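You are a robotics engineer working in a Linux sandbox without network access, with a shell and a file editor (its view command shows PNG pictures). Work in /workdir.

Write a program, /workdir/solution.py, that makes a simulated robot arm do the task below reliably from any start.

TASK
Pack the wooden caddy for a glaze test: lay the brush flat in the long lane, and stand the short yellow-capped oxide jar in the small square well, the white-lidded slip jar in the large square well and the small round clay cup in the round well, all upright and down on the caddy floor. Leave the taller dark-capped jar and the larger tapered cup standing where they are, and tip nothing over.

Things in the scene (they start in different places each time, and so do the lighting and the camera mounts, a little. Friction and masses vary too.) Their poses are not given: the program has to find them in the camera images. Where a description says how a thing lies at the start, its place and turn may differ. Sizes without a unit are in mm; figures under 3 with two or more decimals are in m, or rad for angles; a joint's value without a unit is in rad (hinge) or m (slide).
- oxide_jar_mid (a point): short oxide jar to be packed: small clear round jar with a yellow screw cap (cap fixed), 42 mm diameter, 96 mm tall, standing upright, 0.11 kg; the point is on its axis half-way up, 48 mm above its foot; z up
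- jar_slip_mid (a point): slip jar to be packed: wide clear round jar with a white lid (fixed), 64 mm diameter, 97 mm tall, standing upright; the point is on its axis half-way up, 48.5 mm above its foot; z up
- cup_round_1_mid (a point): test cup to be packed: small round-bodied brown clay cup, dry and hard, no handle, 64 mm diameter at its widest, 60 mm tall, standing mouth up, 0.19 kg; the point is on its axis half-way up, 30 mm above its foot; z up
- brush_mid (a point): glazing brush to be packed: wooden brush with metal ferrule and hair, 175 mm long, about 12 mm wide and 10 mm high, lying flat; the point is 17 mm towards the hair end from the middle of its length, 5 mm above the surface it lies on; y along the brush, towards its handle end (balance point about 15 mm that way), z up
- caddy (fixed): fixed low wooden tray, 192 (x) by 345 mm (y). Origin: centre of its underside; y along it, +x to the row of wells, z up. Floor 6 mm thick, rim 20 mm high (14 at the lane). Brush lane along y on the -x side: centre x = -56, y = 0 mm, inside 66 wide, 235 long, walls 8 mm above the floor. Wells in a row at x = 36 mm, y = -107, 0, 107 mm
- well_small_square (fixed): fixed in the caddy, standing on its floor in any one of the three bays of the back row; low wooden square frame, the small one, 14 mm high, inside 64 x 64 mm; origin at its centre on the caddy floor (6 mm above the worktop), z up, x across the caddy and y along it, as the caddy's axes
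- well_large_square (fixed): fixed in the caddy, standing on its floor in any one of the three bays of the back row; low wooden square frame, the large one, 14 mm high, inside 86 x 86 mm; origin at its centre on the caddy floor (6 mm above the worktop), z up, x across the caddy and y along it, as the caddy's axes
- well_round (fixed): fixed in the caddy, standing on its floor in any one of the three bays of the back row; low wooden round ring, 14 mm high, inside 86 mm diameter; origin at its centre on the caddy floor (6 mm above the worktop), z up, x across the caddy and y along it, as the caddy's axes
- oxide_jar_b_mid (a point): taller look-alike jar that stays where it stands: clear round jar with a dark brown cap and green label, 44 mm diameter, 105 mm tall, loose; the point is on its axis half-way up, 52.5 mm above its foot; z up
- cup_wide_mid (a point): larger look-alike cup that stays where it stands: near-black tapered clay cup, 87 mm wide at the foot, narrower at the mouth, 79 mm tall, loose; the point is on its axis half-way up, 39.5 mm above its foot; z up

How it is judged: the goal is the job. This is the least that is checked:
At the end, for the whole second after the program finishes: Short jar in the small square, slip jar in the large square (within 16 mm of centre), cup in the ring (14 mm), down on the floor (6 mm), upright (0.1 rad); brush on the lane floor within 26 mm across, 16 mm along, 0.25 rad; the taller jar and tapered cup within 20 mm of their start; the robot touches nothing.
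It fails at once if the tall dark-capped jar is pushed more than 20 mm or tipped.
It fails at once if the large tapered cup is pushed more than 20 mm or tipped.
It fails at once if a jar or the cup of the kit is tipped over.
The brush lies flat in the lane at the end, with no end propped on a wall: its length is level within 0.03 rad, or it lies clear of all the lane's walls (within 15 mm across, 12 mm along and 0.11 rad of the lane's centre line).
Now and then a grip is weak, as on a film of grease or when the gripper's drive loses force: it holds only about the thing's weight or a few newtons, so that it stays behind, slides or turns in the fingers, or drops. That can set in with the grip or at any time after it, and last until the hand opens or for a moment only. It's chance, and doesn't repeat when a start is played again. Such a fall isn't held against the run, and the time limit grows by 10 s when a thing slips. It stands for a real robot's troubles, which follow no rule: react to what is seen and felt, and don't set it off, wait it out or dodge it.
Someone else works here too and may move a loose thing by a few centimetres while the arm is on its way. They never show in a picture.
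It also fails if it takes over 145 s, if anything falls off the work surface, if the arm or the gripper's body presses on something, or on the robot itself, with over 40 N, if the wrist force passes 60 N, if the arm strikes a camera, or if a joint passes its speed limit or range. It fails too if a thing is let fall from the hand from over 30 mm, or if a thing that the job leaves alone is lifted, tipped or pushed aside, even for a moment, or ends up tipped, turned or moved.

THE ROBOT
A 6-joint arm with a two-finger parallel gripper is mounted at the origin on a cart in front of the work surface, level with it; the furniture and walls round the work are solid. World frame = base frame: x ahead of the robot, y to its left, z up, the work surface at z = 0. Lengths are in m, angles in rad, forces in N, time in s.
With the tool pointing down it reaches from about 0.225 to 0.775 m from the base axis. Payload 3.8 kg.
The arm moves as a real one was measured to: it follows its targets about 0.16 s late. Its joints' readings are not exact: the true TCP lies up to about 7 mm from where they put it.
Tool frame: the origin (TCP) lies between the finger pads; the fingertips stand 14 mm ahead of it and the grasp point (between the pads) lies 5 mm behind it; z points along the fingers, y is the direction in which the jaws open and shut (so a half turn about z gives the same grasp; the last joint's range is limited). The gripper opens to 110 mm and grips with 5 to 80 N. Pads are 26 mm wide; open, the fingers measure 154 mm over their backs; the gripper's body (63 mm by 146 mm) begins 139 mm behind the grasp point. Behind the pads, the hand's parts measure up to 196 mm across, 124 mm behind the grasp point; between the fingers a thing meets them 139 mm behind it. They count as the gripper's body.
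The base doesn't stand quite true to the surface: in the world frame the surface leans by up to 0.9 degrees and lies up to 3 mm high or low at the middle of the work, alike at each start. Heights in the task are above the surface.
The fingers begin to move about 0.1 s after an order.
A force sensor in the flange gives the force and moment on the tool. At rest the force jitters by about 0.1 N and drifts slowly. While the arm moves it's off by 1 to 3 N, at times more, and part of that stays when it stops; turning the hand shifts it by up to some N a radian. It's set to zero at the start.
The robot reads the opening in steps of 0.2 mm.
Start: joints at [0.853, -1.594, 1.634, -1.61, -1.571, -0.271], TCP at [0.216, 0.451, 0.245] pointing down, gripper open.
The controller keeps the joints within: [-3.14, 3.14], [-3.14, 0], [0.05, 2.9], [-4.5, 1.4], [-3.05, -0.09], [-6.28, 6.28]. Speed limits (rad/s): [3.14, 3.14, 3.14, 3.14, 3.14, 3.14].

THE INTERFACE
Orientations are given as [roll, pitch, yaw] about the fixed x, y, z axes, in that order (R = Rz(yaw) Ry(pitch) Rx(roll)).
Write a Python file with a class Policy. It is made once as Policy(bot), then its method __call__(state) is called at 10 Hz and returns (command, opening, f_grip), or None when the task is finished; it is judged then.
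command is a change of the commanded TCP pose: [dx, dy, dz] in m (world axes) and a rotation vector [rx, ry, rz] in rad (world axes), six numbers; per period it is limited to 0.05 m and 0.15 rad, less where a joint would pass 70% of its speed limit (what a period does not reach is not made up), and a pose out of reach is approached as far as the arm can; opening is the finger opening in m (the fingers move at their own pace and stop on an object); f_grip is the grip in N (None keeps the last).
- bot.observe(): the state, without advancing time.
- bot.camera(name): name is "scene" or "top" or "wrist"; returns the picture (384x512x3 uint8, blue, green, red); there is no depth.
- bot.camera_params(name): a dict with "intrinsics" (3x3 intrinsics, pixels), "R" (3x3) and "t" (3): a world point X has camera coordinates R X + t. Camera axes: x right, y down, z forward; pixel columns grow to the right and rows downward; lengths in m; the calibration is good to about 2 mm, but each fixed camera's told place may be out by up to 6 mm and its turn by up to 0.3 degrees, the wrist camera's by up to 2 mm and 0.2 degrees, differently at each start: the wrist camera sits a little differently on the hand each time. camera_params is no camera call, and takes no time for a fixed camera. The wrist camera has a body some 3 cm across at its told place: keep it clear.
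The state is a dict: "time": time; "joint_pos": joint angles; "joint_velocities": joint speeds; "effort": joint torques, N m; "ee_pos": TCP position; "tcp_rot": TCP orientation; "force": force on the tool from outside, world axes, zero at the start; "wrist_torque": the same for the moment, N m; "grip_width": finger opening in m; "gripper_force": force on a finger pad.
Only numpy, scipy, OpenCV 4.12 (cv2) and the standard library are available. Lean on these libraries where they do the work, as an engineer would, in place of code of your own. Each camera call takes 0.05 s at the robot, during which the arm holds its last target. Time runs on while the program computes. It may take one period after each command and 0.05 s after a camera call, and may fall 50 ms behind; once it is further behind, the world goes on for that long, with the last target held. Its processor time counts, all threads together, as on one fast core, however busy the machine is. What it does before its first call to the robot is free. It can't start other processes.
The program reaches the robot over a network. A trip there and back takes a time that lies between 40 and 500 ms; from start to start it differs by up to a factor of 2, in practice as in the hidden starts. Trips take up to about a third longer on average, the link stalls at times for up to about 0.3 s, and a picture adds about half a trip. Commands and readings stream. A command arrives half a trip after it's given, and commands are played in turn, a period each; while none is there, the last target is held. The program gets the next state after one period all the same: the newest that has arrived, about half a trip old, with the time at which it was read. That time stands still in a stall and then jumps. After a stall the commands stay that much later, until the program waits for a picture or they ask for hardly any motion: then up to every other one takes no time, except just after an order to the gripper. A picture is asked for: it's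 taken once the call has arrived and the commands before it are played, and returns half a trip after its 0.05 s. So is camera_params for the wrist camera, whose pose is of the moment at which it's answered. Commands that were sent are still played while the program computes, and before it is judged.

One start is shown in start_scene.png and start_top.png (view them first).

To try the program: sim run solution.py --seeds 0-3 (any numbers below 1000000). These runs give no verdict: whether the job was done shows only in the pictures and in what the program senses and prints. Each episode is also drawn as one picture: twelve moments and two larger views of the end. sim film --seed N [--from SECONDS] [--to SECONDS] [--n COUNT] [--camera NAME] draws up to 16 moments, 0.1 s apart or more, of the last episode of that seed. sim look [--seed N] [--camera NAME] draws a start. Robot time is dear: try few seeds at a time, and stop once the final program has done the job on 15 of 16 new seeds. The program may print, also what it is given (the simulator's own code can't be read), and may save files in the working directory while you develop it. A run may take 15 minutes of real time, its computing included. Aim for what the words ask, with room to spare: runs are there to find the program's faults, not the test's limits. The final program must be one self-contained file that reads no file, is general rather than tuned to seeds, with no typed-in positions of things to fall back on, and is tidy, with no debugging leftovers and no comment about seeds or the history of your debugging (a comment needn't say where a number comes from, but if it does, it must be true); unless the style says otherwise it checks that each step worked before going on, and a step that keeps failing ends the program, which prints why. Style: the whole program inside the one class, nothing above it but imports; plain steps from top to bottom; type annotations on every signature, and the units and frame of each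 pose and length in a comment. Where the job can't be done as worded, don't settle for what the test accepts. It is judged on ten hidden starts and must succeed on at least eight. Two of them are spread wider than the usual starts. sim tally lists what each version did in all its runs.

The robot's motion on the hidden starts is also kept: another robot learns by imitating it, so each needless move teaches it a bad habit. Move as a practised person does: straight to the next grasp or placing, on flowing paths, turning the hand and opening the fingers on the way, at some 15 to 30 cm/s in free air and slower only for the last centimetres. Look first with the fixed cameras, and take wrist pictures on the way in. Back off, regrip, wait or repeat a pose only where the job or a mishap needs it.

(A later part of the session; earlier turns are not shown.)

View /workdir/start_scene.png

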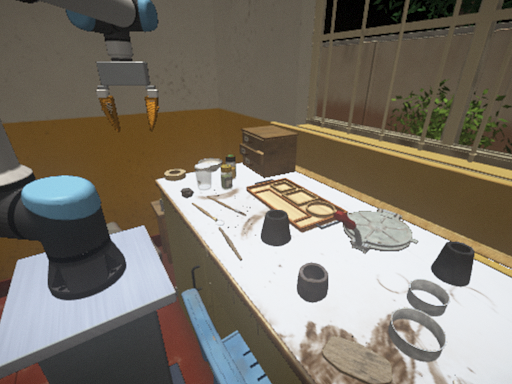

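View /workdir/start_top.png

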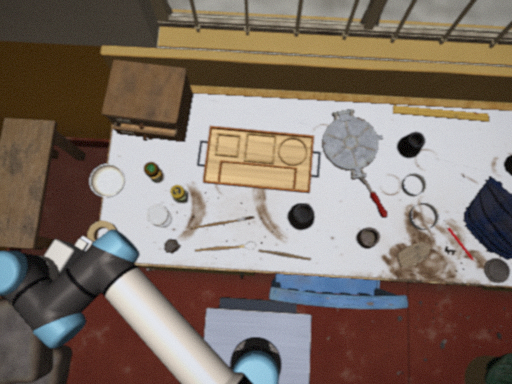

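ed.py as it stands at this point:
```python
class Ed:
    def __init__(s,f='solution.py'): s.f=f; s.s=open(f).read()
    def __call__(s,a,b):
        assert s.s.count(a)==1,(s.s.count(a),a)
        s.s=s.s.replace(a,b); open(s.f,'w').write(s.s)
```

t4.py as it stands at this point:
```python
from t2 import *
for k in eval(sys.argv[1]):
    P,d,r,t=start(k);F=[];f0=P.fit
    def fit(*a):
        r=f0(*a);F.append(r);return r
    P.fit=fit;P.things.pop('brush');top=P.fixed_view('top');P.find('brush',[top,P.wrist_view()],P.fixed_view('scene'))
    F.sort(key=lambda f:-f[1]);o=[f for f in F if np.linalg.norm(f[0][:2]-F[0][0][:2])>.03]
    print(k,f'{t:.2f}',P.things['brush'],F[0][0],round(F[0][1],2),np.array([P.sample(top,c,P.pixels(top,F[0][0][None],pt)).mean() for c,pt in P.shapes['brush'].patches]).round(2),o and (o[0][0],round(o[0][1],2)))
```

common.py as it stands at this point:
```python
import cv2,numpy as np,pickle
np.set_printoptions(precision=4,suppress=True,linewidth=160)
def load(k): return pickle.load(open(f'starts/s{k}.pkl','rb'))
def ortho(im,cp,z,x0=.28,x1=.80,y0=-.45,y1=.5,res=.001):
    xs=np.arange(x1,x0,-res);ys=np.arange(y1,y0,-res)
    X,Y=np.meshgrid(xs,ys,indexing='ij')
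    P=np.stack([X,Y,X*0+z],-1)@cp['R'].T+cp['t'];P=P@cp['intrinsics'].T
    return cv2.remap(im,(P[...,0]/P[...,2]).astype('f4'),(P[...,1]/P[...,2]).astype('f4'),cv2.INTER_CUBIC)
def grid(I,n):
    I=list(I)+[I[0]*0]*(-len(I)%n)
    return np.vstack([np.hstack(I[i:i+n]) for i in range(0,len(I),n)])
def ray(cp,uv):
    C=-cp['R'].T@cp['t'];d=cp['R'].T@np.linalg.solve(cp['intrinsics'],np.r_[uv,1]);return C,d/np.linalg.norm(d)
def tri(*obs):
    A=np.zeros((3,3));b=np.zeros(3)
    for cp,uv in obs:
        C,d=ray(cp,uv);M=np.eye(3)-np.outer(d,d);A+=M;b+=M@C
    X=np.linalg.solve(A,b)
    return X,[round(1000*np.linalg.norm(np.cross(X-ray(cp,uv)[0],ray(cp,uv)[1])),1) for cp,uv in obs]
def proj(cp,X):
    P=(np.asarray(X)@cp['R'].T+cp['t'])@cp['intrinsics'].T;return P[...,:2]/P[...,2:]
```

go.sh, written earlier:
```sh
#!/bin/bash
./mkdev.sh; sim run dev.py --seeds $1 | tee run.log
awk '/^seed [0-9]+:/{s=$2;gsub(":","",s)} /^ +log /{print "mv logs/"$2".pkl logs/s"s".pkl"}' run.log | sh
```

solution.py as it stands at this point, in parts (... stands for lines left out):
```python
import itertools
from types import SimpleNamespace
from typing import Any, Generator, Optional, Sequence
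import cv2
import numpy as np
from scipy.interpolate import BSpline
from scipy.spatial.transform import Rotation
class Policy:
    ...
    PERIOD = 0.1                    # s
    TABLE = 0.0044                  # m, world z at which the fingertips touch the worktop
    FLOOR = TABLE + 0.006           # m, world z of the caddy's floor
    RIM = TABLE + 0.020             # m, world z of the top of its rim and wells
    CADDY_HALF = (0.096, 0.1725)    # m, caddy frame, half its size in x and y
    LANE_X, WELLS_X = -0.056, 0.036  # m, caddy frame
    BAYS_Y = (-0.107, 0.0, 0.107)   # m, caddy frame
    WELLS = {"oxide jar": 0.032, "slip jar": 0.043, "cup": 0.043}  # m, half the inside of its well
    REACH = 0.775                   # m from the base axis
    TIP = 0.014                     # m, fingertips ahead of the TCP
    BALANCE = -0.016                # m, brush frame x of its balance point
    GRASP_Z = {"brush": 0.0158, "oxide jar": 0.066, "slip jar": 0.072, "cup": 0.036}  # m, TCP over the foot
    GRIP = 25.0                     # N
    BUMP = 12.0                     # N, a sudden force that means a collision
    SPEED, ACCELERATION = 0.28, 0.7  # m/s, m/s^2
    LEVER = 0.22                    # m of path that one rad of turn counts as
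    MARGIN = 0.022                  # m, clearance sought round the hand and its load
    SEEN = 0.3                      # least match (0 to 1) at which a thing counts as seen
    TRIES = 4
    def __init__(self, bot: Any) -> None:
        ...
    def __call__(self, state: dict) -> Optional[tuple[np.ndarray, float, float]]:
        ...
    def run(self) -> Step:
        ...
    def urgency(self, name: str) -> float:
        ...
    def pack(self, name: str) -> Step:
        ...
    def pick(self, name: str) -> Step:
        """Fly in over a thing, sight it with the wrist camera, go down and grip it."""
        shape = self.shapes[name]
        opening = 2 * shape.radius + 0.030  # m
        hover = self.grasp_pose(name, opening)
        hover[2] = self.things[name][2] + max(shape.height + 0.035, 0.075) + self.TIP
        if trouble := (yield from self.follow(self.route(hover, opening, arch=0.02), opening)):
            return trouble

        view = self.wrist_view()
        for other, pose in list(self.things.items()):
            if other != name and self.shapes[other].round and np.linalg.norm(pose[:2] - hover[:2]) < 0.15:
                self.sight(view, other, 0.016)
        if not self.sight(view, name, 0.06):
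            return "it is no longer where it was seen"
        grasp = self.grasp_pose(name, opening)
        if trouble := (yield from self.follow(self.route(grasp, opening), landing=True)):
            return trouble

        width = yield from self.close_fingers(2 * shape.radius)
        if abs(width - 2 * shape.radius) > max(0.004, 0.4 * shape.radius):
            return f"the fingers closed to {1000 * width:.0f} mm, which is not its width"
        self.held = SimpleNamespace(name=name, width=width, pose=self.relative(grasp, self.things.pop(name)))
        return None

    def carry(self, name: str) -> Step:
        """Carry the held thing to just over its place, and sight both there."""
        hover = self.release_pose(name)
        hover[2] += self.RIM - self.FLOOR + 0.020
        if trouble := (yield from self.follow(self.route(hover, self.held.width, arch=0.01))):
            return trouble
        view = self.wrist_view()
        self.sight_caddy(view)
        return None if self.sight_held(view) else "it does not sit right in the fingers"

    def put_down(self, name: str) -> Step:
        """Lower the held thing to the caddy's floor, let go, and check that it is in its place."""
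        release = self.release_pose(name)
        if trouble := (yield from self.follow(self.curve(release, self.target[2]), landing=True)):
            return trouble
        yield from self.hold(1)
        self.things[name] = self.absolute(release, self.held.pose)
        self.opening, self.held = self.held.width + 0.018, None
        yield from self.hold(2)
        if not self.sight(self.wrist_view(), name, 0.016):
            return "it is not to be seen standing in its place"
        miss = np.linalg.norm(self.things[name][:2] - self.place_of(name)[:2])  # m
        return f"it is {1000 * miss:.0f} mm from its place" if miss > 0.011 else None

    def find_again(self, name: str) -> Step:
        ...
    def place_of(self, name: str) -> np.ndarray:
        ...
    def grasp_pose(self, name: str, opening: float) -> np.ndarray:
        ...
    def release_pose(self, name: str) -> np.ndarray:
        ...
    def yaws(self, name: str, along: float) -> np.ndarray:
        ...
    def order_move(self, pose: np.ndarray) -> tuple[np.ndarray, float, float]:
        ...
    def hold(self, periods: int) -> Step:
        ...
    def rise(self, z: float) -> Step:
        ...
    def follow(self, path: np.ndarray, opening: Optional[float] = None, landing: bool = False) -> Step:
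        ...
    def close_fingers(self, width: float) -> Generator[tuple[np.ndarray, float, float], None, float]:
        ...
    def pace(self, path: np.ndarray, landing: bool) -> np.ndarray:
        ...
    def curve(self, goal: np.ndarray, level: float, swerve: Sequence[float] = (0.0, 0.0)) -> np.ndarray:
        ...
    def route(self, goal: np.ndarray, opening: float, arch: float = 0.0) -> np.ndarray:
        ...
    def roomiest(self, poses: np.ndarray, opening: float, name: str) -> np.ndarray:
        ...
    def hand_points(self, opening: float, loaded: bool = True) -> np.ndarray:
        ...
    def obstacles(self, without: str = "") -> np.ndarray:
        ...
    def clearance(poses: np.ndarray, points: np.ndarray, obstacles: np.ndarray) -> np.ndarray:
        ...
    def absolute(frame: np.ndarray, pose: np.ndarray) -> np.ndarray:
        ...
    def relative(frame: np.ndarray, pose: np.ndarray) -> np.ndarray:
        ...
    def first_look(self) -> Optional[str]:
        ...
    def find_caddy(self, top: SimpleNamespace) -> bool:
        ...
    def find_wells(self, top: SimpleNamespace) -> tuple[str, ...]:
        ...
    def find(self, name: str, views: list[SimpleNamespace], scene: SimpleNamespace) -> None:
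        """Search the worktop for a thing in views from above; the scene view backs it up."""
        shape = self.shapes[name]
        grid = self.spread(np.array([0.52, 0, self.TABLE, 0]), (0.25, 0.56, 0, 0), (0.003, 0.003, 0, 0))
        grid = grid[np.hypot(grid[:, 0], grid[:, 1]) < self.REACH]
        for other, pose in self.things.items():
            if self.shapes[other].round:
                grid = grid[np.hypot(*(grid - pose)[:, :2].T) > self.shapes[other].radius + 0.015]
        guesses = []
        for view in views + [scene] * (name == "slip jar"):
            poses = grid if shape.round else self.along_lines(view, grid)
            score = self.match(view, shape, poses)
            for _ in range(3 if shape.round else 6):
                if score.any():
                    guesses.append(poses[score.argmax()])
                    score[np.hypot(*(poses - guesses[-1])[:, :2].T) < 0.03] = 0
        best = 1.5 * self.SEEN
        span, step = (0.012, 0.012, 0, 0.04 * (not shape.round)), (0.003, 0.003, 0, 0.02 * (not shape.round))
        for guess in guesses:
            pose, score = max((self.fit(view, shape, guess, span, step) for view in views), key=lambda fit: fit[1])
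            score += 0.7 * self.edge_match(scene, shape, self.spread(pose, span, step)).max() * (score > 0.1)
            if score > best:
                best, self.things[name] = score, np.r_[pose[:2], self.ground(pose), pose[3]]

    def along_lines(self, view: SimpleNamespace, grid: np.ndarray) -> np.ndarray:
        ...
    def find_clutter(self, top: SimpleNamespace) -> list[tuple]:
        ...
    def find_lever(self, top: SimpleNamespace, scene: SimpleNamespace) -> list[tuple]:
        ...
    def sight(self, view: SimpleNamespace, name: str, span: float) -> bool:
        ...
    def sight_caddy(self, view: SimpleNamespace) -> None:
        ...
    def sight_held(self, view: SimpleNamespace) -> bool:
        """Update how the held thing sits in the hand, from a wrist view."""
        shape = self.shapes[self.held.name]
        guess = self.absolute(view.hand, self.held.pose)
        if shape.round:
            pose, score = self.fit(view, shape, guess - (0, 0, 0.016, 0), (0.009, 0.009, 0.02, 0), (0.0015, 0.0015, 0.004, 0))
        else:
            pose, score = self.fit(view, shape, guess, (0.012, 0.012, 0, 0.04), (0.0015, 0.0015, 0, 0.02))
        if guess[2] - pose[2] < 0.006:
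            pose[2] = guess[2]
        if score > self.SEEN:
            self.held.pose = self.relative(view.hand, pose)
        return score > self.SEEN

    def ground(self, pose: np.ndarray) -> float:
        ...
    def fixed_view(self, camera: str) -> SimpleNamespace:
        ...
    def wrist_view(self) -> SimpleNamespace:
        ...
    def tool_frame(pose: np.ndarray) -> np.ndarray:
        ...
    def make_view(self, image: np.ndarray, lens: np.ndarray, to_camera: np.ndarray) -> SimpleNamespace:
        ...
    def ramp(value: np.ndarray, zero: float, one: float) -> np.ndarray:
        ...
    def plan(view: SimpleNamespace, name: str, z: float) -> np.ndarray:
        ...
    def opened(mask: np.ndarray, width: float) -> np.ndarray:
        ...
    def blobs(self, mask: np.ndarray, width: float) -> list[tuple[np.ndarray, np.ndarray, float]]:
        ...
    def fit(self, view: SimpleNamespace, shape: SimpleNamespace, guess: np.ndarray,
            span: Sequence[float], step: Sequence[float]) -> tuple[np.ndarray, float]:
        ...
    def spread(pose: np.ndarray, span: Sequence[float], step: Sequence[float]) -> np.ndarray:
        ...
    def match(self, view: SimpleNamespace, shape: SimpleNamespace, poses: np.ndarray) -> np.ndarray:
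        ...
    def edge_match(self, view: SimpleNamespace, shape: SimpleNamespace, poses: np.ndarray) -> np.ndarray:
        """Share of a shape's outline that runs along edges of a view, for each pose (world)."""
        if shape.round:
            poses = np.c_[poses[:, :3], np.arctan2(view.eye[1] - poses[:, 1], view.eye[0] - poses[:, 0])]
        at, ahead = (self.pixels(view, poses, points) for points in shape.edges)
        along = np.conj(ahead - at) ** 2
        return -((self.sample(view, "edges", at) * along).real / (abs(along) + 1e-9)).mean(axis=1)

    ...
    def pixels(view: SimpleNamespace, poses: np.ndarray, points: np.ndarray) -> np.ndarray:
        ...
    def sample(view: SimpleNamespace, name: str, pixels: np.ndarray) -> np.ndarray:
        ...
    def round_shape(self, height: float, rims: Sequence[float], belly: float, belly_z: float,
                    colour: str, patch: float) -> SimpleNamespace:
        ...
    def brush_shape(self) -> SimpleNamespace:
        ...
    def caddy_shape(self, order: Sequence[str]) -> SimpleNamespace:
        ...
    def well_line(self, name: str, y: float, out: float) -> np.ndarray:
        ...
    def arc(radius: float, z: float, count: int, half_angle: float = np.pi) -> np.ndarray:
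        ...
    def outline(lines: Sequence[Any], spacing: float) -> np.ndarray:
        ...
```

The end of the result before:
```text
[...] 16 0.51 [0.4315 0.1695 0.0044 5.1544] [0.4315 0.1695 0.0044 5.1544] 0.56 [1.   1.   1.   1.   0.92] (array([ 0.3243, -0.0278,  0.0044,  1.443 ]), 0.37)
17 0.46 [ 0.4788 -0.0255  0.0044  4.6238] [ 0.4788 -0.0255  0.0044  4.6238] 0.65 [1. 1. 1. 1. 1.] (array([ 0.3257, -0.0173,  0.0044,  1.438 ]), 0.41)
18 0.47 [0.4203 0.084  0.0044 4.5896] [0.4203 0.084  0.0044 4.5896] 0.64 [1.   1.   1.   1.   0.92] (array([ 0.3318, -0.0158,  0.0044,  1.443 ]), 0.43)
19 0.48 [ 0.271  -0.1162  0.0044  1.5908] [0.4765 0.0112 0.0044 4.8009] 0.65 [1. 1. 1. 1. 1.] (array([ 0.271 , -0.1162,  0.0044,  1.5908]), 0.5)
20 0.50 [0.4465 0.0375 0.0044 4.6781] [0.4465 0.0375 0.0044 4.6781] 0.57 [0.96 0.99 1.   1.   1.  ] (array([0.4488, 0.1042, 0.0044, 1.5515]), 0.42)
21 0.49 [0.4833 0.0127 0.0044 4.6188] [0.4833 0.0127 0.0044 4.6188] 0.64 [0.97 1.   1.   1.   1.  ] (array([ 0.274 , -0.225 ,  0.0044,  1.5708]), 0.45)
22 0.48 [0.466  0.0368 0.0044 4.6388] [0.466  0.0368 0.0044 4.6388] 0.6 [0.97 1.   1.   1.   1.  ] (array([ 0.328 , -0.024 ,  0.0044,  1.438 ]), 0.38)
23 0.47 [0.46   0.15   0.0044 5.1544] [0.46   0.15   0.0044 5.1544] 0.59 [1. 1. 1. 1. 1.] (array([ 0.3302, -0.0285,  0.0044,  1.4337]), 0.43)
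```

```bash
cd /workdir; export OMP_NUM_THREADS=1 OPENBLAS_NUM_THREADS=1; python3 - <<'E'
from ed import Ed
rep=Ed()
rep('''            score += 0.7 * self.edge_match(scene, shape, self.spread(pose, span, step)).max() * (score > 0.1)
''','''            if shape.round and score > 0.1:
                score += 0.7 * self.edge_match(scene, shape, self.spread(pose, span, step)).max()
''')
rep('''np.array([0.52, 0, self.TABLE, 0]), (0.25, 0.56, 0, 0)''','''np.array([0.53, 0, self.TABLE, 0]), (0.243, 0.56, 0, 0)''')
E
python3 t4.py 'range(24)' | awk '{print $1,$2,$3,$4,$11,$NF}' | paste - - -; ./go.sh 2-3
```

```text
0 0.50 [0.4468 0.1477 4.958 0.41)	1 0.45 [0.422 0.1035 0.66 0.44)	2 0.46 [0.4423 0.0772 0.64 0.42)
3 0.44 [0.4258 0.1305 0.64 0.42)	4 0.46 [0.512 0.201 0.68 0.41)	5 0.48 [0.413 0.0855 0.63 0.43)
6 0.42 [0.425 0.168 0.59 0.42)	7 0.45 [ 0.4482 0.0044 0.42)	8 0.44 [0.4325 0.0457 0.65 0.39)
9 0.47 [0.467 0.0368 0.5 0.42)	10 0.47 [0.5128 0.1575 0.58 0.39)	11 0.44 [0.428 0.0143 0.58 0.43)
12 0.49 [0.4662 0.018 0.6 0.4)	13 0.47 [0.4445 0.048 0.62 0.4)	14 0.46 [0.422 0.039 0.63 0.39)
15 0.48 [0.4415 0.1537 0.58 0.41)	16 0.47 [0.431 0.1703 0.57 0.38)	17 0.48 [ 0.479 0.0044 0.41)
18 0.49 [0.4205 0.0825 0.64 0.43)	19 0.49 [0.476 0.0128 0.63 0.43)	20 0.53 [0.4467 0.0375 0.59 0.43)
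21 0.50 [0.4835 0.0105 0.63 0.39)	22 0.48 [0.4662 0.0375 0.59 0.39)	23 0.46 [0.4617 0.1462 0.6 0.41)
seed 2: ran (19.97 s, 0.87 s of it while the program computed)
  peaks (forces smoothed over 0.04 s; joint_speed as a share of its limit): {'wrist_N': 1.29, 'joint_speed': 0.28}
  printed:
    5.2 s, brush: it slipped from the fingers
    9.2 s, brush: the fingers closed to 4 mm, which is not its width
    13.4 s, brush: the fingers closed to 4 mm, which is not its width
    17.6 s, brush: the fingers closed to 4 mm, which is not its width
    Stopped: the brush failed 4 times, last because the fingers closed to 4 mm, which is not its width.
    log 23983816
seed 3: ran (21.29 s, 0.89 s of it while the program computed)
  peaks (forces smoothed over 0.04 s; joint_speed as a share of its limit): {'wrist_N': 57.52, 'joint_speed': 0.38}; upsets: ['oxide_jar was moved 25 mm at 2.9 s']
  printed:
    6.3 s, brush: it does not sit right in the fingers
    10.6 s, brush: the fingers closed to 21 mm, which is not its width
    14.7 s, brush: the fingers closed to 19 mm, which is not its width
    19.0 s, brush: the fingers closed to 19 mm, which is not its width
    Stopped: the brush failed 4 times, last because the fingers closed to 19 mm, which is not its width.
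    log 23983835
seed 2 drawn, picture: /workdir/pics/film_32_2.png
seed 3 drawn, picture: /workdir/pics/film_32_3.png
2 run
```

```bash
cd /workdir; cat > show.py <<'E'
from common import *
import sys
from solution import Policy
P=Policy(None)
def L(k): return pickle.load(open(f'logs/s{k}.pkl','rb'))
def states(l,a,b):
    for s in l['states']:
        if a<=s['time']<=b: print(f"{s['time']:.2f} pos",np.round(s['ee_pos']*1e3,1),'tgt',np.round(s['target'][:3]*1e3,1),f"{s['target'][3]:.2f} w {s['grip_width']*1e3:.1f} o {s['opening']*1e3:.0f} gf {s['gripper_force']:.1f} F",np.round(s['force'],1),s['held'],f"{s['cpu']:.2f}")
def pics(l,first=3,n=4,out='m0.png',last=99,scale=1):
    I=[]
    for i,(t,im,lens,tc) in enumerate(l['views']):
        if i<first or i>last: continue
        v=P.make_view(im,lens,tc);im=cv2.resize(im,None,fx=scale,fy=scale,interpolation=cv2.INTER_CUBIC);cv2.putText(im,f'{i} {t:.1f}',(5,15),0,.5,(255,255,255),1);r=0
        for vn,nm,g,p,sc,span in l['fits']:
            if vn!=i or r>5: continue
            sh=P.shapes.get(nm) or P.caddy_shape(l['order']);q=p.copy()
            if sh.round:q[3]=np.arctan2(v.eye[1]-p[1],v.eye[0]-p[0])
            for u in P.pixels(v,q[None],sh.edges[0])[0]: cv2.circle(im,(int(round((u.real+.5)*scale-.5)),int(round((u.imag+.5)*scale-.5))),1,(0,0,255) if nm!='caddy' else (255,0,0),-1)
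            r+=1;cv2.putText(im,f'{nm} {sc:.2f} d={np.round((p-g)*1e3,0)}',(5,15+15*r),0,.45,(0,255,0),1)
        I.append(im)
    cv2.imwrite(out,grid(I,n))
E
python3 -c "
from show import *
l=L(2);states(l,3,5.5);pics(l,3,4,'m0.png',6)
l=L(3);states(l,3,11);pics(l,3,4,'m1.png',8)
cv2.imwrite('m0.png',np.vstack([cv2.imread('m0.png'),cv2.imread('m1.png')]))"
```

View /workdir/m0.png

```text
3.02 pos [431.1 112.1 115.9] tgt [442.3  93.2  93.4] -1.58 w 39.9 o 40 gf 0.0 F [ 0.9 -0.2  0.1] None 0.00
3.12 pos [437.9 100.8 107.1] tgt [441.8  92.   90.5] -1.57 w 39.9 o 40 gf 0.0 F [1.2 0.5 0.2] None 0.04
3.35 pos [441.9  93.7  94.7] tgt [441.5  91.2  81.3] -1.57 w 39.9 o 40 gf 0.0 F [1.  0.4 0.5] None 0.00
3.45 pos [442.1  93.   92.9] tgt [441.5  91.   65.7] -1.57 w 39.9 o 40 gf 0.0 F [0.2 1.2 0.6] None 0.00
3.56 pos [442.   92.   87.9] tgt [441.5  91.   47.9] -1.57 w 39.9 o 40 gf 0.0 F [0.9 1.3 1. ] None 0.00
3.65 pos [442.   91.4  79.1] tgt [441.5  91.   36. ] -1.57 w 39.9 o 40 gf 0.0 F [0.3 0.  0.4] None 0.00
3.75 pos [442.   91.1  65.6] tgt [441.5  91.   28.6] -1.57 w 39.9 o 40 gf 0.0 F [-0.3  1.2  1.6] None 0.00
3.86 pos [441.7  91.   49.8] tgt [441.5  91.   23.8] -1.57 w 39.9 o 40 gf 0.0 F [0.4 0.4 1. ] None 0.00
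3.95 pos [441.5  91.   39.1] tgt [441.5  91.   22. ] -1.57 w 39.9 o 40 gf 0.0 F [0.8 1.2 0.2] None 0.00
4.06 pos [441.5  91.   30.3] tgt [441.5  91.   20.2] -1.57 w 39.9 o 40 gf 0.0 F [ 1.6  0.7 -0.9] None 0.00
4.15 pos [441.4  91.   25.7] tgt [441.5  91.   20.2] -1.57 w 39.9 o 28 gf 0.0 F [-0.3  0.8  0.1] None 0.00
4.25 pos [441.4  91.   22.7] tgt [441.5  91.   20.2] -1.57 w 39.9 o 16 gf 0.0 F [0.5 1.1 0.3] None 0.00
4.35 pos [441.4  91.   21. ] tgt [441.5  91.   20.2] -1.57 w 34.3 o 4 gf 0.0 F [0.7 1.  0.1] None 0.00
4.45 pos [441.4  91.   20.5] tgt [441.5  91.   20.2] -1.57 w 23.1 o 0 gf 0.0 F [1.1 1.2 0.7] None 0.00
4.55 pos [441.4  91.   20.3] tgt [441.5  91.   20.2] -1.57 w 11.2 o 0 gf 0.0 F [1.2 1.2 0.7] None 0.00
4.65 pos [441.5  91.   20.3] tgt [441.5  91.   23.8] -1.57 w 6.9 o 0 gf 25.0 F [1.1 1.1 1.4] brush 0.01
4.73 pos [441.5  91.   20.2] tgt [441.5  91.   33.9] -1.57 w 6.9 o 0 gf 25.0 F [0.9 1.3 1.9] brush 0.00
4.73 pos [441.5  91.   20.2] tgt [442.5  90.7  50.3] -1.57 w 6.9 o 0 gf 25.0 F [0.9 1.3 1.9] brush 0.00
4.95 pos [441.5  91.   22.8] tgt [448.6  89.3  62.9] -1.58 w 8.7 o 0 gf 0.7 F [0.5 1.  0.2] brush 0.00
5.05 pos [441.3  91.   25.3] tgt [463.   85.9  68.5] -1.59 w 5.7 o 0 gf 0.5 F [-0.3  0.9 -0.8] brush 0.00
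5.15 pos [441.5  91.   33.3] tgt [463.   85.9  68.5] -1.59 w 0.8 o 40 gf 0.0 F [-0.3  0.1 -1.6] None 0.00
5.25 pos [443.5  90.6  46. ] tgt [463.   85.9  68.5] -1.59 w 0.5 o 40 gf 0.0 F [ 0.4  1.4 -0.4] None 0.00
5.35 pos [449.5  89.2  57.8] tgt [463.   85.9  71.8] -1.59 w 0.5 o 40 gf 0.0 F [-1.1  1.5  0.1] None 0.00
5.45 pos [458.   87.2  64.9] tgt [463.   85.9  80.5] -1.59 w 3.5 o 40 gf 0.0 F [0.9 0.4 0.2] None 0.00
3.04 pos [402.4 165.9 119.8] tgt [416.3 143.4  93.4] -0.94 w 39.9 o 40 gf 0.0 F [-2.6 -1.3 -0.3] None 0.00
3.14 pos [410.3 153.5 111. ] tgt [417.6 145.8  91.7] -0.94 w 39.9 o 40 gf 0.0 F [-2.5 -0.3 -0.1] None 0.04
3.43 pos [416.1 143.8  94.5] tgt [419.5 149.3  83.7] -0.93 w 39.9 o 40 gf 0.0 F [-2.8  0.1 -0.4] None 0.00
3.54 pos [416.4 143.8  93.5] tgt [419.8 149.9  67.6] -0.93 w 39.9 o 40 gf 0.0 F [-2.7  0.4  0. ] None 0.00
3.64 pos [417.5 145.3  91.6] tgt [419.9 150.   49.1] -0.93 w 39.9 o 40 gf 0.0 F [-2.5 -0.5  0.5] None 0.00
3.74 pos [419.  147.7  85.4] tgt [419.9 150.   36.6] -0.93 w 39.9 o 40 gf 0.0 F [-1.7  0.9  1.9] None 0.00
3.84 pos [419.9 149.2  73. ] tgt [419.9 150.1  28.9] -0.93 w 39.9 o 40 gf 0.0 F [-2.2  0.3  0.5] None 0.00
3.94 pos [420.1 149.8  57.2] tgt [419.9 150.1  24. ] -0.93 w 39.9 o 40 gf 0.0 F [-2.4  1.2  0.1] None 0.00
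4.04 pos [420.  150.   43.5] tgt [419.9 150.1  22. ] -0.93 w 39.9 o 40 gf 0.0 F [-1.9 -0.7 -0.7] None 0.00
4.13 pos [419.9 150.   34.4] tgt [419.9 150.1  20.2] -0.93 w 39.9 o 40 gf 0.0 F [-1.8  0.  -1.1] None 0.00
4.23 pos [419.8 150.   27.7] tgt [419.9 150.1  20.2] -0.93 w 39.9 o 28 gf 0.0 F [-1.8  0.4 -0.8] None 0.00
4.33 pos [419.9 150.   23.9] tgt [419.9 150.1  20.2] -0.93 w 39.9 o 16 gf 0.0 F [-3.  -0.5 -1. ] None 0.00
4.44 pos [419.9 150.   21.5] tgt [419.9 150.1  20.2] -0.93 w 39.5 o 4 gf 0.0 F [-2.8  0.1 -0.1] None 0.00
4.54 pos [419.9 150.   20.6] tgt [419.9 150.1  20.2] -0.93 w 28.9 o 0 gf 0.0 F [-2.9  0.3  0.1] None 0.00
4.64 pos [419.9 150.   20.3] tgt [419.9 150.1  20.2] -0.93 w 17.1 o 0 gf 0.0 F [-2.9  0.2  0.1] None 0.00
4.74 pos [419.9 150.1  20.2] tgt [419.9 150.1  23.7] -0.93 w 6.9 o 0 gf 25.0 F [-2.9  0.2  1. ] brush 0.01
4.83 pos [419.9 150.1  20.3] tgt [420. 150.  33.] -0.93 w 6.9 o 0 gf 25.0 F [-3.   0.3  1. ] brush 0.00
4.93 pos [419.8 150.1  20.5] tgt [421.1 149.4  48.6] -0.93 w 6.9 o 0 gf 25.0 F [-2.7  0.2 -0.8] brush 0.00
5.03 pos [419.8 150.   22.9] tgt [426.9 146.3  60.9] -0.95 w 6.9 o 0 gf 25.0 F [-2.   0.2 -2.2] brush 0.00
5.14 pos [419.9 149.9  30.5] tgt [439.3 139.5  66.6] -0.99 w 6.9 o 0 gf 25.0 F [-2.3  0.4 -1.7] brush 0.00
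5.24 pos [421.4 149.3  42.4] tgt [457.2 129.9  69.3] -1.05 w 6.9 o 0 gf 25.0 F [-2.3 -0.4 -0.1] brush 0.00
5.34 pos [426.2 146.9  54.3] tgt [477.  119.1  70.3] -1.11 w 6.9 o 0 gf 25.0 F [-3.4  0.7 -0.3] brush 0.00
5.44 pos [436.  141.7  62.5] tgt [496.9 108.3  70.7] -1.18 w 6.9 o 0 gf 25.0 F [-2.9  0.8  0.7] brush 0.00
5.54 pos [450.9 133.7  67.2] tgt [516.8  97.5  70.7] -1.24 w 6.9 o 0 gf 25.0 F [-1.8  0.7 -2. ] brush 0.00
5.63 pos [467.3 124.8  69.4] tgt [536.6  86.8  70.7] -1.31 w 6.9 o 0 gf 25.0 F [-2.3  0.4 -0.2] brush 0.00
5.73 pos [486.6 114.4  70.5] tgt [556.5  76.   70.6] -1.37 w 6.9 o 0 gf 25.0 F [-2.9  0.6  0.9] brush 0.00
5.83 pos [506.2 103.7  70.8] tgt [576.2  65.3  70.3] -1.44 w 6.9 o 0 gf 25.0 F [-2.   0.2 -1.2] brush 0.00
5.92 pos [524.4  93.8  71. ] tgt [592.6  56.5  69.8] -1.49 w 6.9 o 0 gf 25.0 F [-3.4  2.1 -0.8] brush 0.00
6.04 pos [547.5  81.3  70.9] tgt [604.1  50.2  68.5] -1.53 w 6.9 o 0 gf 25.0 F [-2.3 -0.6  0.5] brush 0.00
6.14 pos [566.9  70.7  70.7] tgt [609.5  47.3  64.2] -1.55 w 6.9 o 0 gf 25.0 F [-1.3 -1.1 -0.5] brush 0.00
6.23 pos [582.8  62.   70.2] tgt [609.8  47.1  60.7] -1.55 w 6.9 o 0 gf 25.0 F [-2.3 -0.1 -0.1] brush 0.00
6.34 pos [597.2  54.1  68.7] tgt [609.8  47.1  60.7] -1.55 w 6.9 o 40 gf 25.0 F [-0.9  0.1 -1. ] None 0.02
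6.62 pos [609.1  47.4  61.4] tgt [609.8  47.1  60.7] -1.55 w 6.9 o 40 gf 25.0 F [-0.7  0.8  0. ] None 0.00
6.72 pos [609.5  47.2  60.9] tgt [609.8  47.1  64.1] -1.55 w 8.6 o 40 gf 2.4 F [-1.3  0.7 -0.2] None 0.00
6.83 pos [609.7  47.2  60.8] tgt [609.8  47.1  73.6] -1.55 w 34.4 o 40 gf 0.0 F [-1.4  0.6 -0.1] None 0.00
6.92 pos [609.7  47.1  61.3] tgt [609.8  47.1  89.6] -1.55 w 39.3 o 40 gf 0.0 F [-1.2  0.6 -0.5] None 0.00
7.02 pos [609.6  47.1  64.1] tgt [609.8  47.1 112.1] -1.55 w 39.9 o 40 gf 0.0 F [-0.8 -0.2 -0.9] None 0.00
7.12 pos [609.6  47.1  71.9] tgt [609.8  47.1 138.6] -1.55 w 39.9 o 40 gf 0.0 F [-0.1  0.5 -2.6] None 0.00
7.22 pos [609.8  47.1  87.1] tgt [609.8  47.1 161.1] -1.55 w 39.9 o 40 gf 0.0 F [ 0.1  0.5 -2.3] None 0.00
7.32 pos [610.   47.1 105.4] tgt [609.8  47.1 177.1] -1.55 w 39.9 o 40 gf 0.0 F [-1.6  0.  -1.6] None 0.00
7.42 pos [610.3  47.1 129. ] tgt [609.8  47.1 186.6] -1.55 w 39.9 o 40 gf 0.0 F [-1.   0.5 -1.4] None 0.00
7.53 pos [610.5  47.  150.8] tgt [609.8  47.1 190. ] -1.55 w 39.9 o 40 gf 0.0 F [ 0.2  0.1 -0.6] None 0.00
7.62 pos [610.1  47.1 164. ] tgt [609.1  47.  186.9] -1.55 w 39.9 o 40 gf 0.0 F [-1.2  0.4 -1. ] None 0.20
8.41 pos [609.8  47.1 190. ] tgt [607.4  46.6 178.7] -1.55 w 39.9 o 40 gf 0.0 F [-0.7 -0.1 -1. ] None 0.00
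8.50 pos [609.7  47.1 189.6] tgt [604.4  45.9 164.7] -1.56 w 39.9 o 40 gf 0.0 F [-1.   0.1 -0.7] None 0.00
8.61 pos [609.2  47.  187. ] tgt [600.3  45.  145.1] -1.57 w 39.9 o 40 gf 0.0 F [-0.4  0.4 -0.3] None 0.00
8.71 pos [608.   46.6 180.8] tgt [596.4  44.1 125.4] -1.59 w 39.9 o 40 gf 0.0 F [-0.5  0.6  0.3] None 0.00
8.79 pos [606.2  46.2 171.6] tgt [594.9  43.8 111. ] -1.59 w 39.9 o 40 gf 0.0 F [-0.9  0.4  0.8] None 0.00
8.90 pos [602.7  45.3 154.2] tgt [594.8  43.7 102.6] -1.59 w 39.9 o 40 gf 0.0 F [-0.5 -0.5 -0.7] None 0.00
9.00 pos [599.   44.6 135.9] tgt [594.8  43.7  99.4] -1.59 w 39.9 o 40 gf 0.0 F [-0.  -0.6 -1. ] None 0.00
9.10 pos [596.5  44.1 120.1] tgt [594.8  45.4  96.5] -1.59 w 39.9 o 40 gf 0.0 F [ 0.2  0.5 -1.2] None 0.04
9.38 pos [594.8  43.7 100.7] tgt [594.8  46.5  87.4] -1.59 w 39.9 o 40 gf 0.0 F [-1.5  0.4 -0.9] None 0.00
9.48 pos [594.9  44.   99.4] tgt [594.8  46.7  71.7] -1.59 w 39.9 o 40 gf 0.0 F [-1.1 -0.4  0.3] None 0.00
9.59 pos [594.9  45.   96. ] tgt [594.8  46.7  53.9] -1.59 w 39.9 o 40 gf 0.0 F [-1.5 -0.1  0.8] None 0.00
9.69 pos [595.2  46.   88. ] tgt [594.8  46.7  42. ] -1.59 w 39.9 o 40 gf 0.0 F [-1.  -0.5  1.4] None 0.00
9.79 pos [595.2  46.4  75.4] tgt [594.8  46.7  34.6] -1.59 w 39.9 o 40 gf 0.0 F [-1.5  0.9  0.4] None 0.00
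9.88 pos [595.1  46.6  61.7] tgt [594.8  46.7  29.8] -1.59 w 39.9 o 40 gf 0.0 F [-0.2 -0.3  0.1] None 0.00
9.99 pos [594.8  46.7  47.7] tgt [594.8  46.7  28. ] -1.59 w 39.9 o 40 gf 0.0 F [-0.9  0.1 -2.2] None 0.00
10.09 pos [594.8  46.7  38.6] tgt [594.8  46.7  26.2] -1.59 w 39.9 o 40 gf 0.0 F [-0.7  0.5 -1.1] None 0.00
10.19 pos [594.8  46.7  32.7] tgt [594.8  46.7  26.2] -1.59 w 39.9 o 28 gf 0.0 F [-0.8  0.3 -0.7] None 0.00
10.29 pos [594.7  46.7  29.3] tgt [594.8  46.7  26.2] -1.59 w 39.9 o 16 gf 0.0 F [-0.7 -0.7 -0.2] None 0.00
10.39 pos [594.8  46.7  27.3] tgt [594.8  46.7  26.2] -1.59 w 38.4 o 4 gf 0.0 F [-1.1  0.5 -0.9] None 0.00
10.48 pos [593.2  46.8  26. ] tgt [594.8  46.7  26.2] -1.59 w 29.2 o 0 gf 12.6 F [-25.7   0.1  15.3] None 0.00
10.59 pos [589.8  46.9  24.9] tgt [594.8  46.7  26.2] -1.59 w 20.7 o 40 gf 24.9 F [-50.   -0.2  29.4] None 0.00
10.69 pos [589.8  46.9  24.9] tgt [594.8  46.7  26.2] -1.59 w 20.5 o 40 gf 24.9 F [-49.8  -0.5  29.1] None 0.00
10.79 pos [590.   46.9  24.9] tgt [594.8  46.7  29.8] -1.59 w 22.3 o 40 gf 15.7 F [-32.2  -0.2  15.9] None 0.00
10.88 pos [594.6  46.8  26.3] tgt [594.8  46.7  39.9] -1.59 w 36.9 o 40 gf 0.0 F [-0.4  0.2 -0.2] None 0.00
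10.99 pos [594.7  46.8  26.7] tgt [594.8  46.7  56.8] -1.59 w 39.6 o 40 gf 0.0 F [-0.9  0.2 -0.9] None 0.00
```

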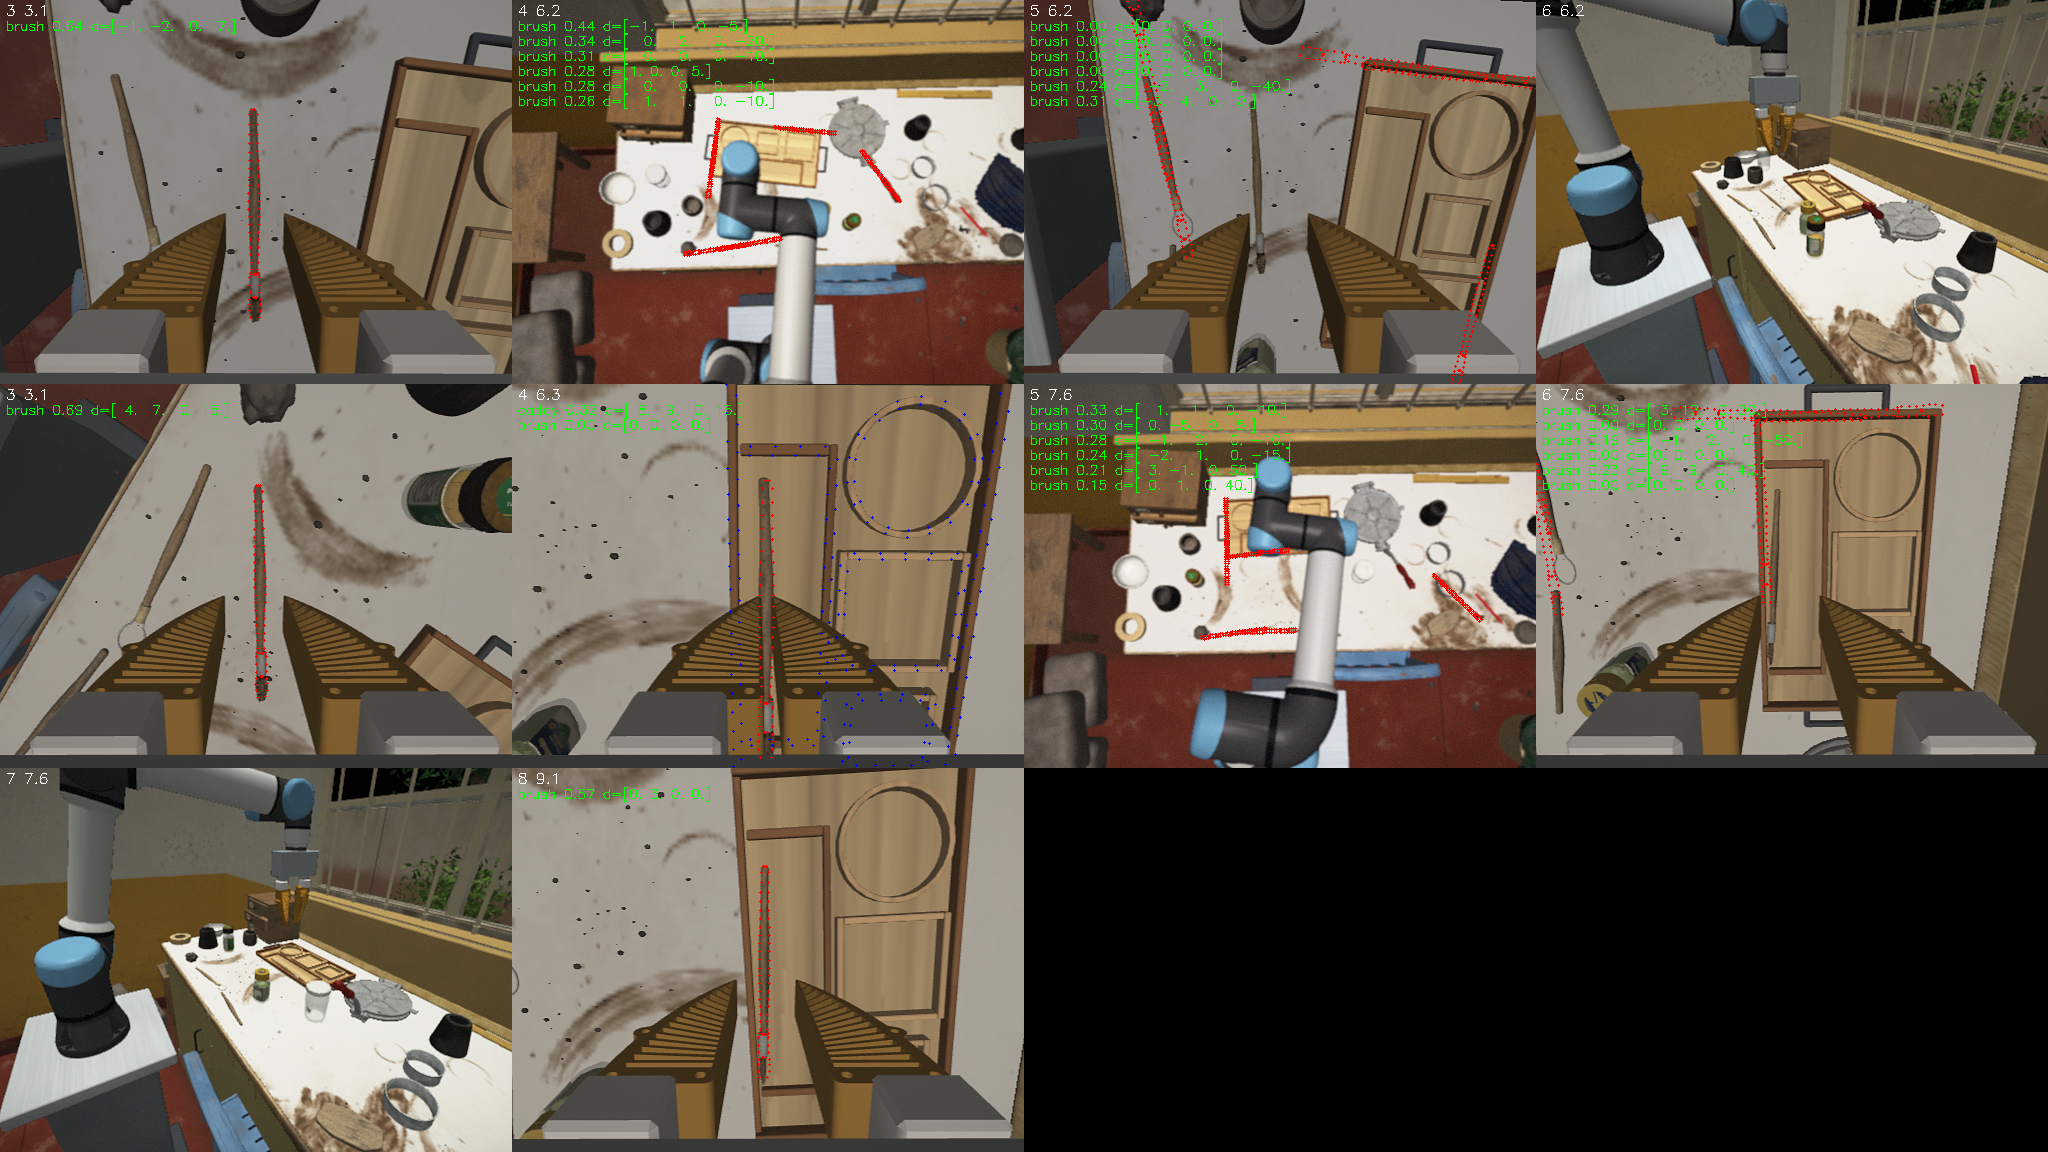

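```bash
cd /workdir; python3 -c "
from show import *
l=L(2);states(l,8.3,9.6);pics(l,7,3,'m0.png',12,1.3)
for f in l['fits']:
  if f[0] in (3,7,11): print(f)"
```

View /workdir/m0.png

```text
8.30 pos [441.7  91.7  64.5] tgt [441.2  91.7  28.5] -1.55 w 39.9 o 40 gf 0.0 F [0.2 1.8 0.4] None 0.00
8.40 pos [441.4  91.7  49.7] tgt [441.2  91.7  23.8] -1.55 w 39.9 o 40 gf 0.0 F [ 1.1  1.1 -0.4] None 0.00
8.50 pos [441.2  91.7  38.2] tgt [441.2  91.7  22. ] -1.55 w 39.9 o 40 gf 0.0 F [ 0.7 -0.1 -0.8] None 0.00
8.60 pos [441.2  91.7  30.4] tgt [441.2  91.7  20.2] -1.55 w 39.9 o 40 gf 0.0 F [ 1.   0.7 -0.8] None 0.00
8.70 pos [441.2  91.8  25.6] tgt [441.2  91.7  20.2] -1.55 w 39.9 o 28 gf 0.0 F [ 0.5  0.8 -0.2] None 0.00
8.80 pos [441.2  91.8  22.7] tgt [441.2  91.7  20.2] -1.55 w 39.9 o 16 gf 0.0 F [0.8 0.4 0.2] None 0.00
8.90 pos [441.1  91.7  21. ] tgt [441.2  91.7  20.2] -1.55 w 34.3 o 4 gf 0.0 F [ 0.9  1.1 -0. ] None 0.00
9.00 pos [441.2  91.8  20.5] tgt [441.2  91.7  20.2] -1.55 w 23.1 o 0 gf 0.0 F [0.7 1.  0.1] None 0.00
9.10 pos [441.2  91.7  20.3] tgt [441.2  91.7  20.2] -1.55 w 11.2 o 0 gf 0.0 F [0.7 1.  0.1] None 0.00
9.20 pos [441.2  91.8  20.2] tgt [441.2  91.7  20.2] -1.55 w 4.3 o 40 gf 25.0 F [0.4 1.  0.7] None 0.00
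9.30 pos [441.2  91.7  20.2] tgt [441.2  91.7  20.2] -1.55 w 4.3 o 40 gf 25.0 F [0.5 0.8 0.6] None 0.00
9.40 pos [441.2  91.8  20.2] tgt [441.2  91.7  23.5] -1.55 w 14.7 o 40 gf 0.0 F [0.6 1.  0.2] None 0.00
9.50 pos [441.2  91.8  20.2] tgt [441.2  91.7  31.9] -1.55 w 36.3 o 40 gf 0.0 F [0.9 1.  0. ] None 0.00
(3, 'brush', array([0.4423, 0.0772, 0.0044, 4.7074]), array([0.4415, 0.075 , 0.0044, 4.7149]), 0.643051213886511, (0.06, 0.06, 0, 0.48))
(7, 'brush', array([0.4423, 0.075 , 0.0044, 4.7317]), array([0.4415, 0.0757, 0.0044, 4.7317]), 0.6140827980370286, (0.06, 0.06, 0, 0.48))
(11, 'brush', array([0.4423, 0.0757, 0.0044, 4.7467]), array([0.4423, 0.0757, 0.0044, 4.7467]), 0.6343191231815192, (0.06, 0.06, 0, 0.48))
```

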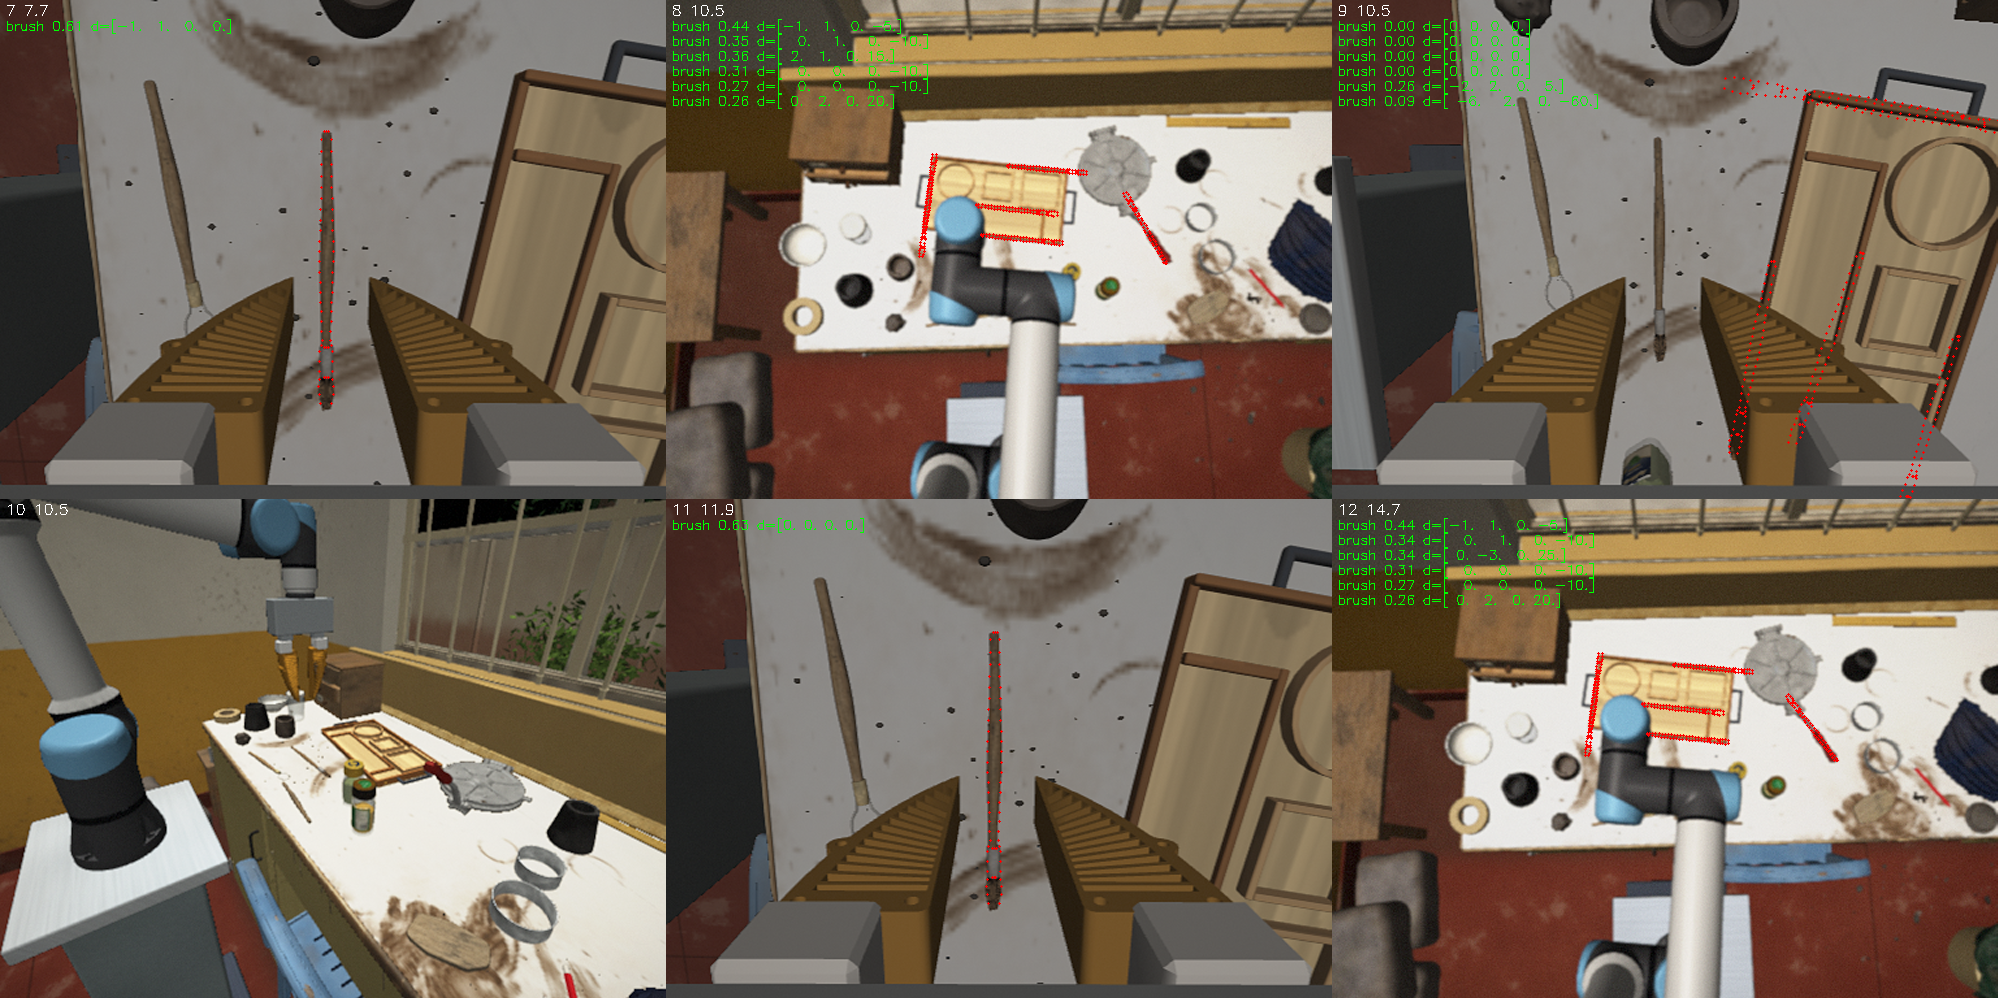

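```bash
cd /workdir; export OMP_NUM_THREADS=1 OPENBLAS_NUM_THREADS=1; python3 - <<'E'
from ed import Ed
rep=Ed()
rep('''        if abs(width - 2 * shape.radius) > max(0.004, 0.4 * shape.radius):''','''        if not max(0.002, 1.4 * shape.radius - 0.005) < width < 2.2 * shape.radius + 0.003:''')
rep('''        return None if self.sight_held(view) else "it does not sit right in the fingers"
''','''        if self.shapes[name].round and not self.sight_held(view):
            print("held not seen")
        return None
''')
rep('''        if shape.round:
            pose, score = self.fit(view, shape, guess - (0, 0, 0.016, 0), (0.009, 0.009, 0.02, 0), (0.0015, 0.0015, 0.004, 0))
        else:
            pose, score = self.fit(view, shape, guess, (0.012, 0.012, 0, 0.04), (0.0015, 0.0015, 0, 0.02))
''','''        pose, score = self.fit(view, shape, guess - (0, 0, 0.016, 0), (0.009, 0.009, 0.02, 0), (0.0015, 0.0015, 0.004, 0))
''')
rep('''        if not self.sight(self.wrist_view(), name, 0.016):
            return "it is not to be seen standing in its place"
''','''        if not self.sight(self.wrist_view(), name, 0.016):
            print("it is not to be seen standing in its place")
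''')
rep("GRIP = 25.0 ","GRIP = 20.0 ")
E
./go.sh 2-5
```

```text
seed 2: ran (29.08 s, 0.52 s of it while the program computed)
  peaks (forces smoothed over 0.04 s; joint_speed as a share of its limit): {'wrist_N': 4.45, 'joint_speed': 0.28}; upsets: ['oxide_jar was moved 19 mm at 21.8 s']
  printed:
    Packed: each thing was seen in its place.
    log 24057834
seed 3: ran (37.14 s, 0.53 s of it while the program computed)
  peaks (forces smoothed over 0.04 s; joint_speed as a share of its limit): {'wrist_N': 5.24, 'joint_speed': 0.38}; upsets: ['oxide_jar was moved 25 mm at 2.9 s']
  printed:
    28.3 s, cup: it is 11 mm from its place
    Packed: each thing was seen in its place.
    log 24057843
seed 4: ran (36.43 s, 0.67 s of it while the program computed)
  peaks (forces smoothed over 0.04 s; joint_speed as a share of its limit): {'wrist_N': 4.6, 'joint_speed': 0.25}
  printed:
    21.6 s, slip jar: it is 13 mm from its place
    Packed: each thing was seen in its place.
    log 24057755
seed 5: ran (30.97 s, 0.51 s of it while the program computed)
  peaks (forces smoothed over 0.04 s; joint_speed as a share of its limit): {'wrist_N': 5.35, 'joint_speed': 0.37}
  printed:
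    it is not to be seen standing in its place
    Packed: each thing was seen in its place.
    log 24057967
seed 2 drawn, picture: /workdir/pics/film_36_2.png
seed 3 drawn, picture: /workdir/pics/film_36_3.png
seed 4 drawn, picture: /workdir/pics/film_36_4.png
seed 5 drawn, picture: /workdir/pics/film_36_5.png
4 run
```

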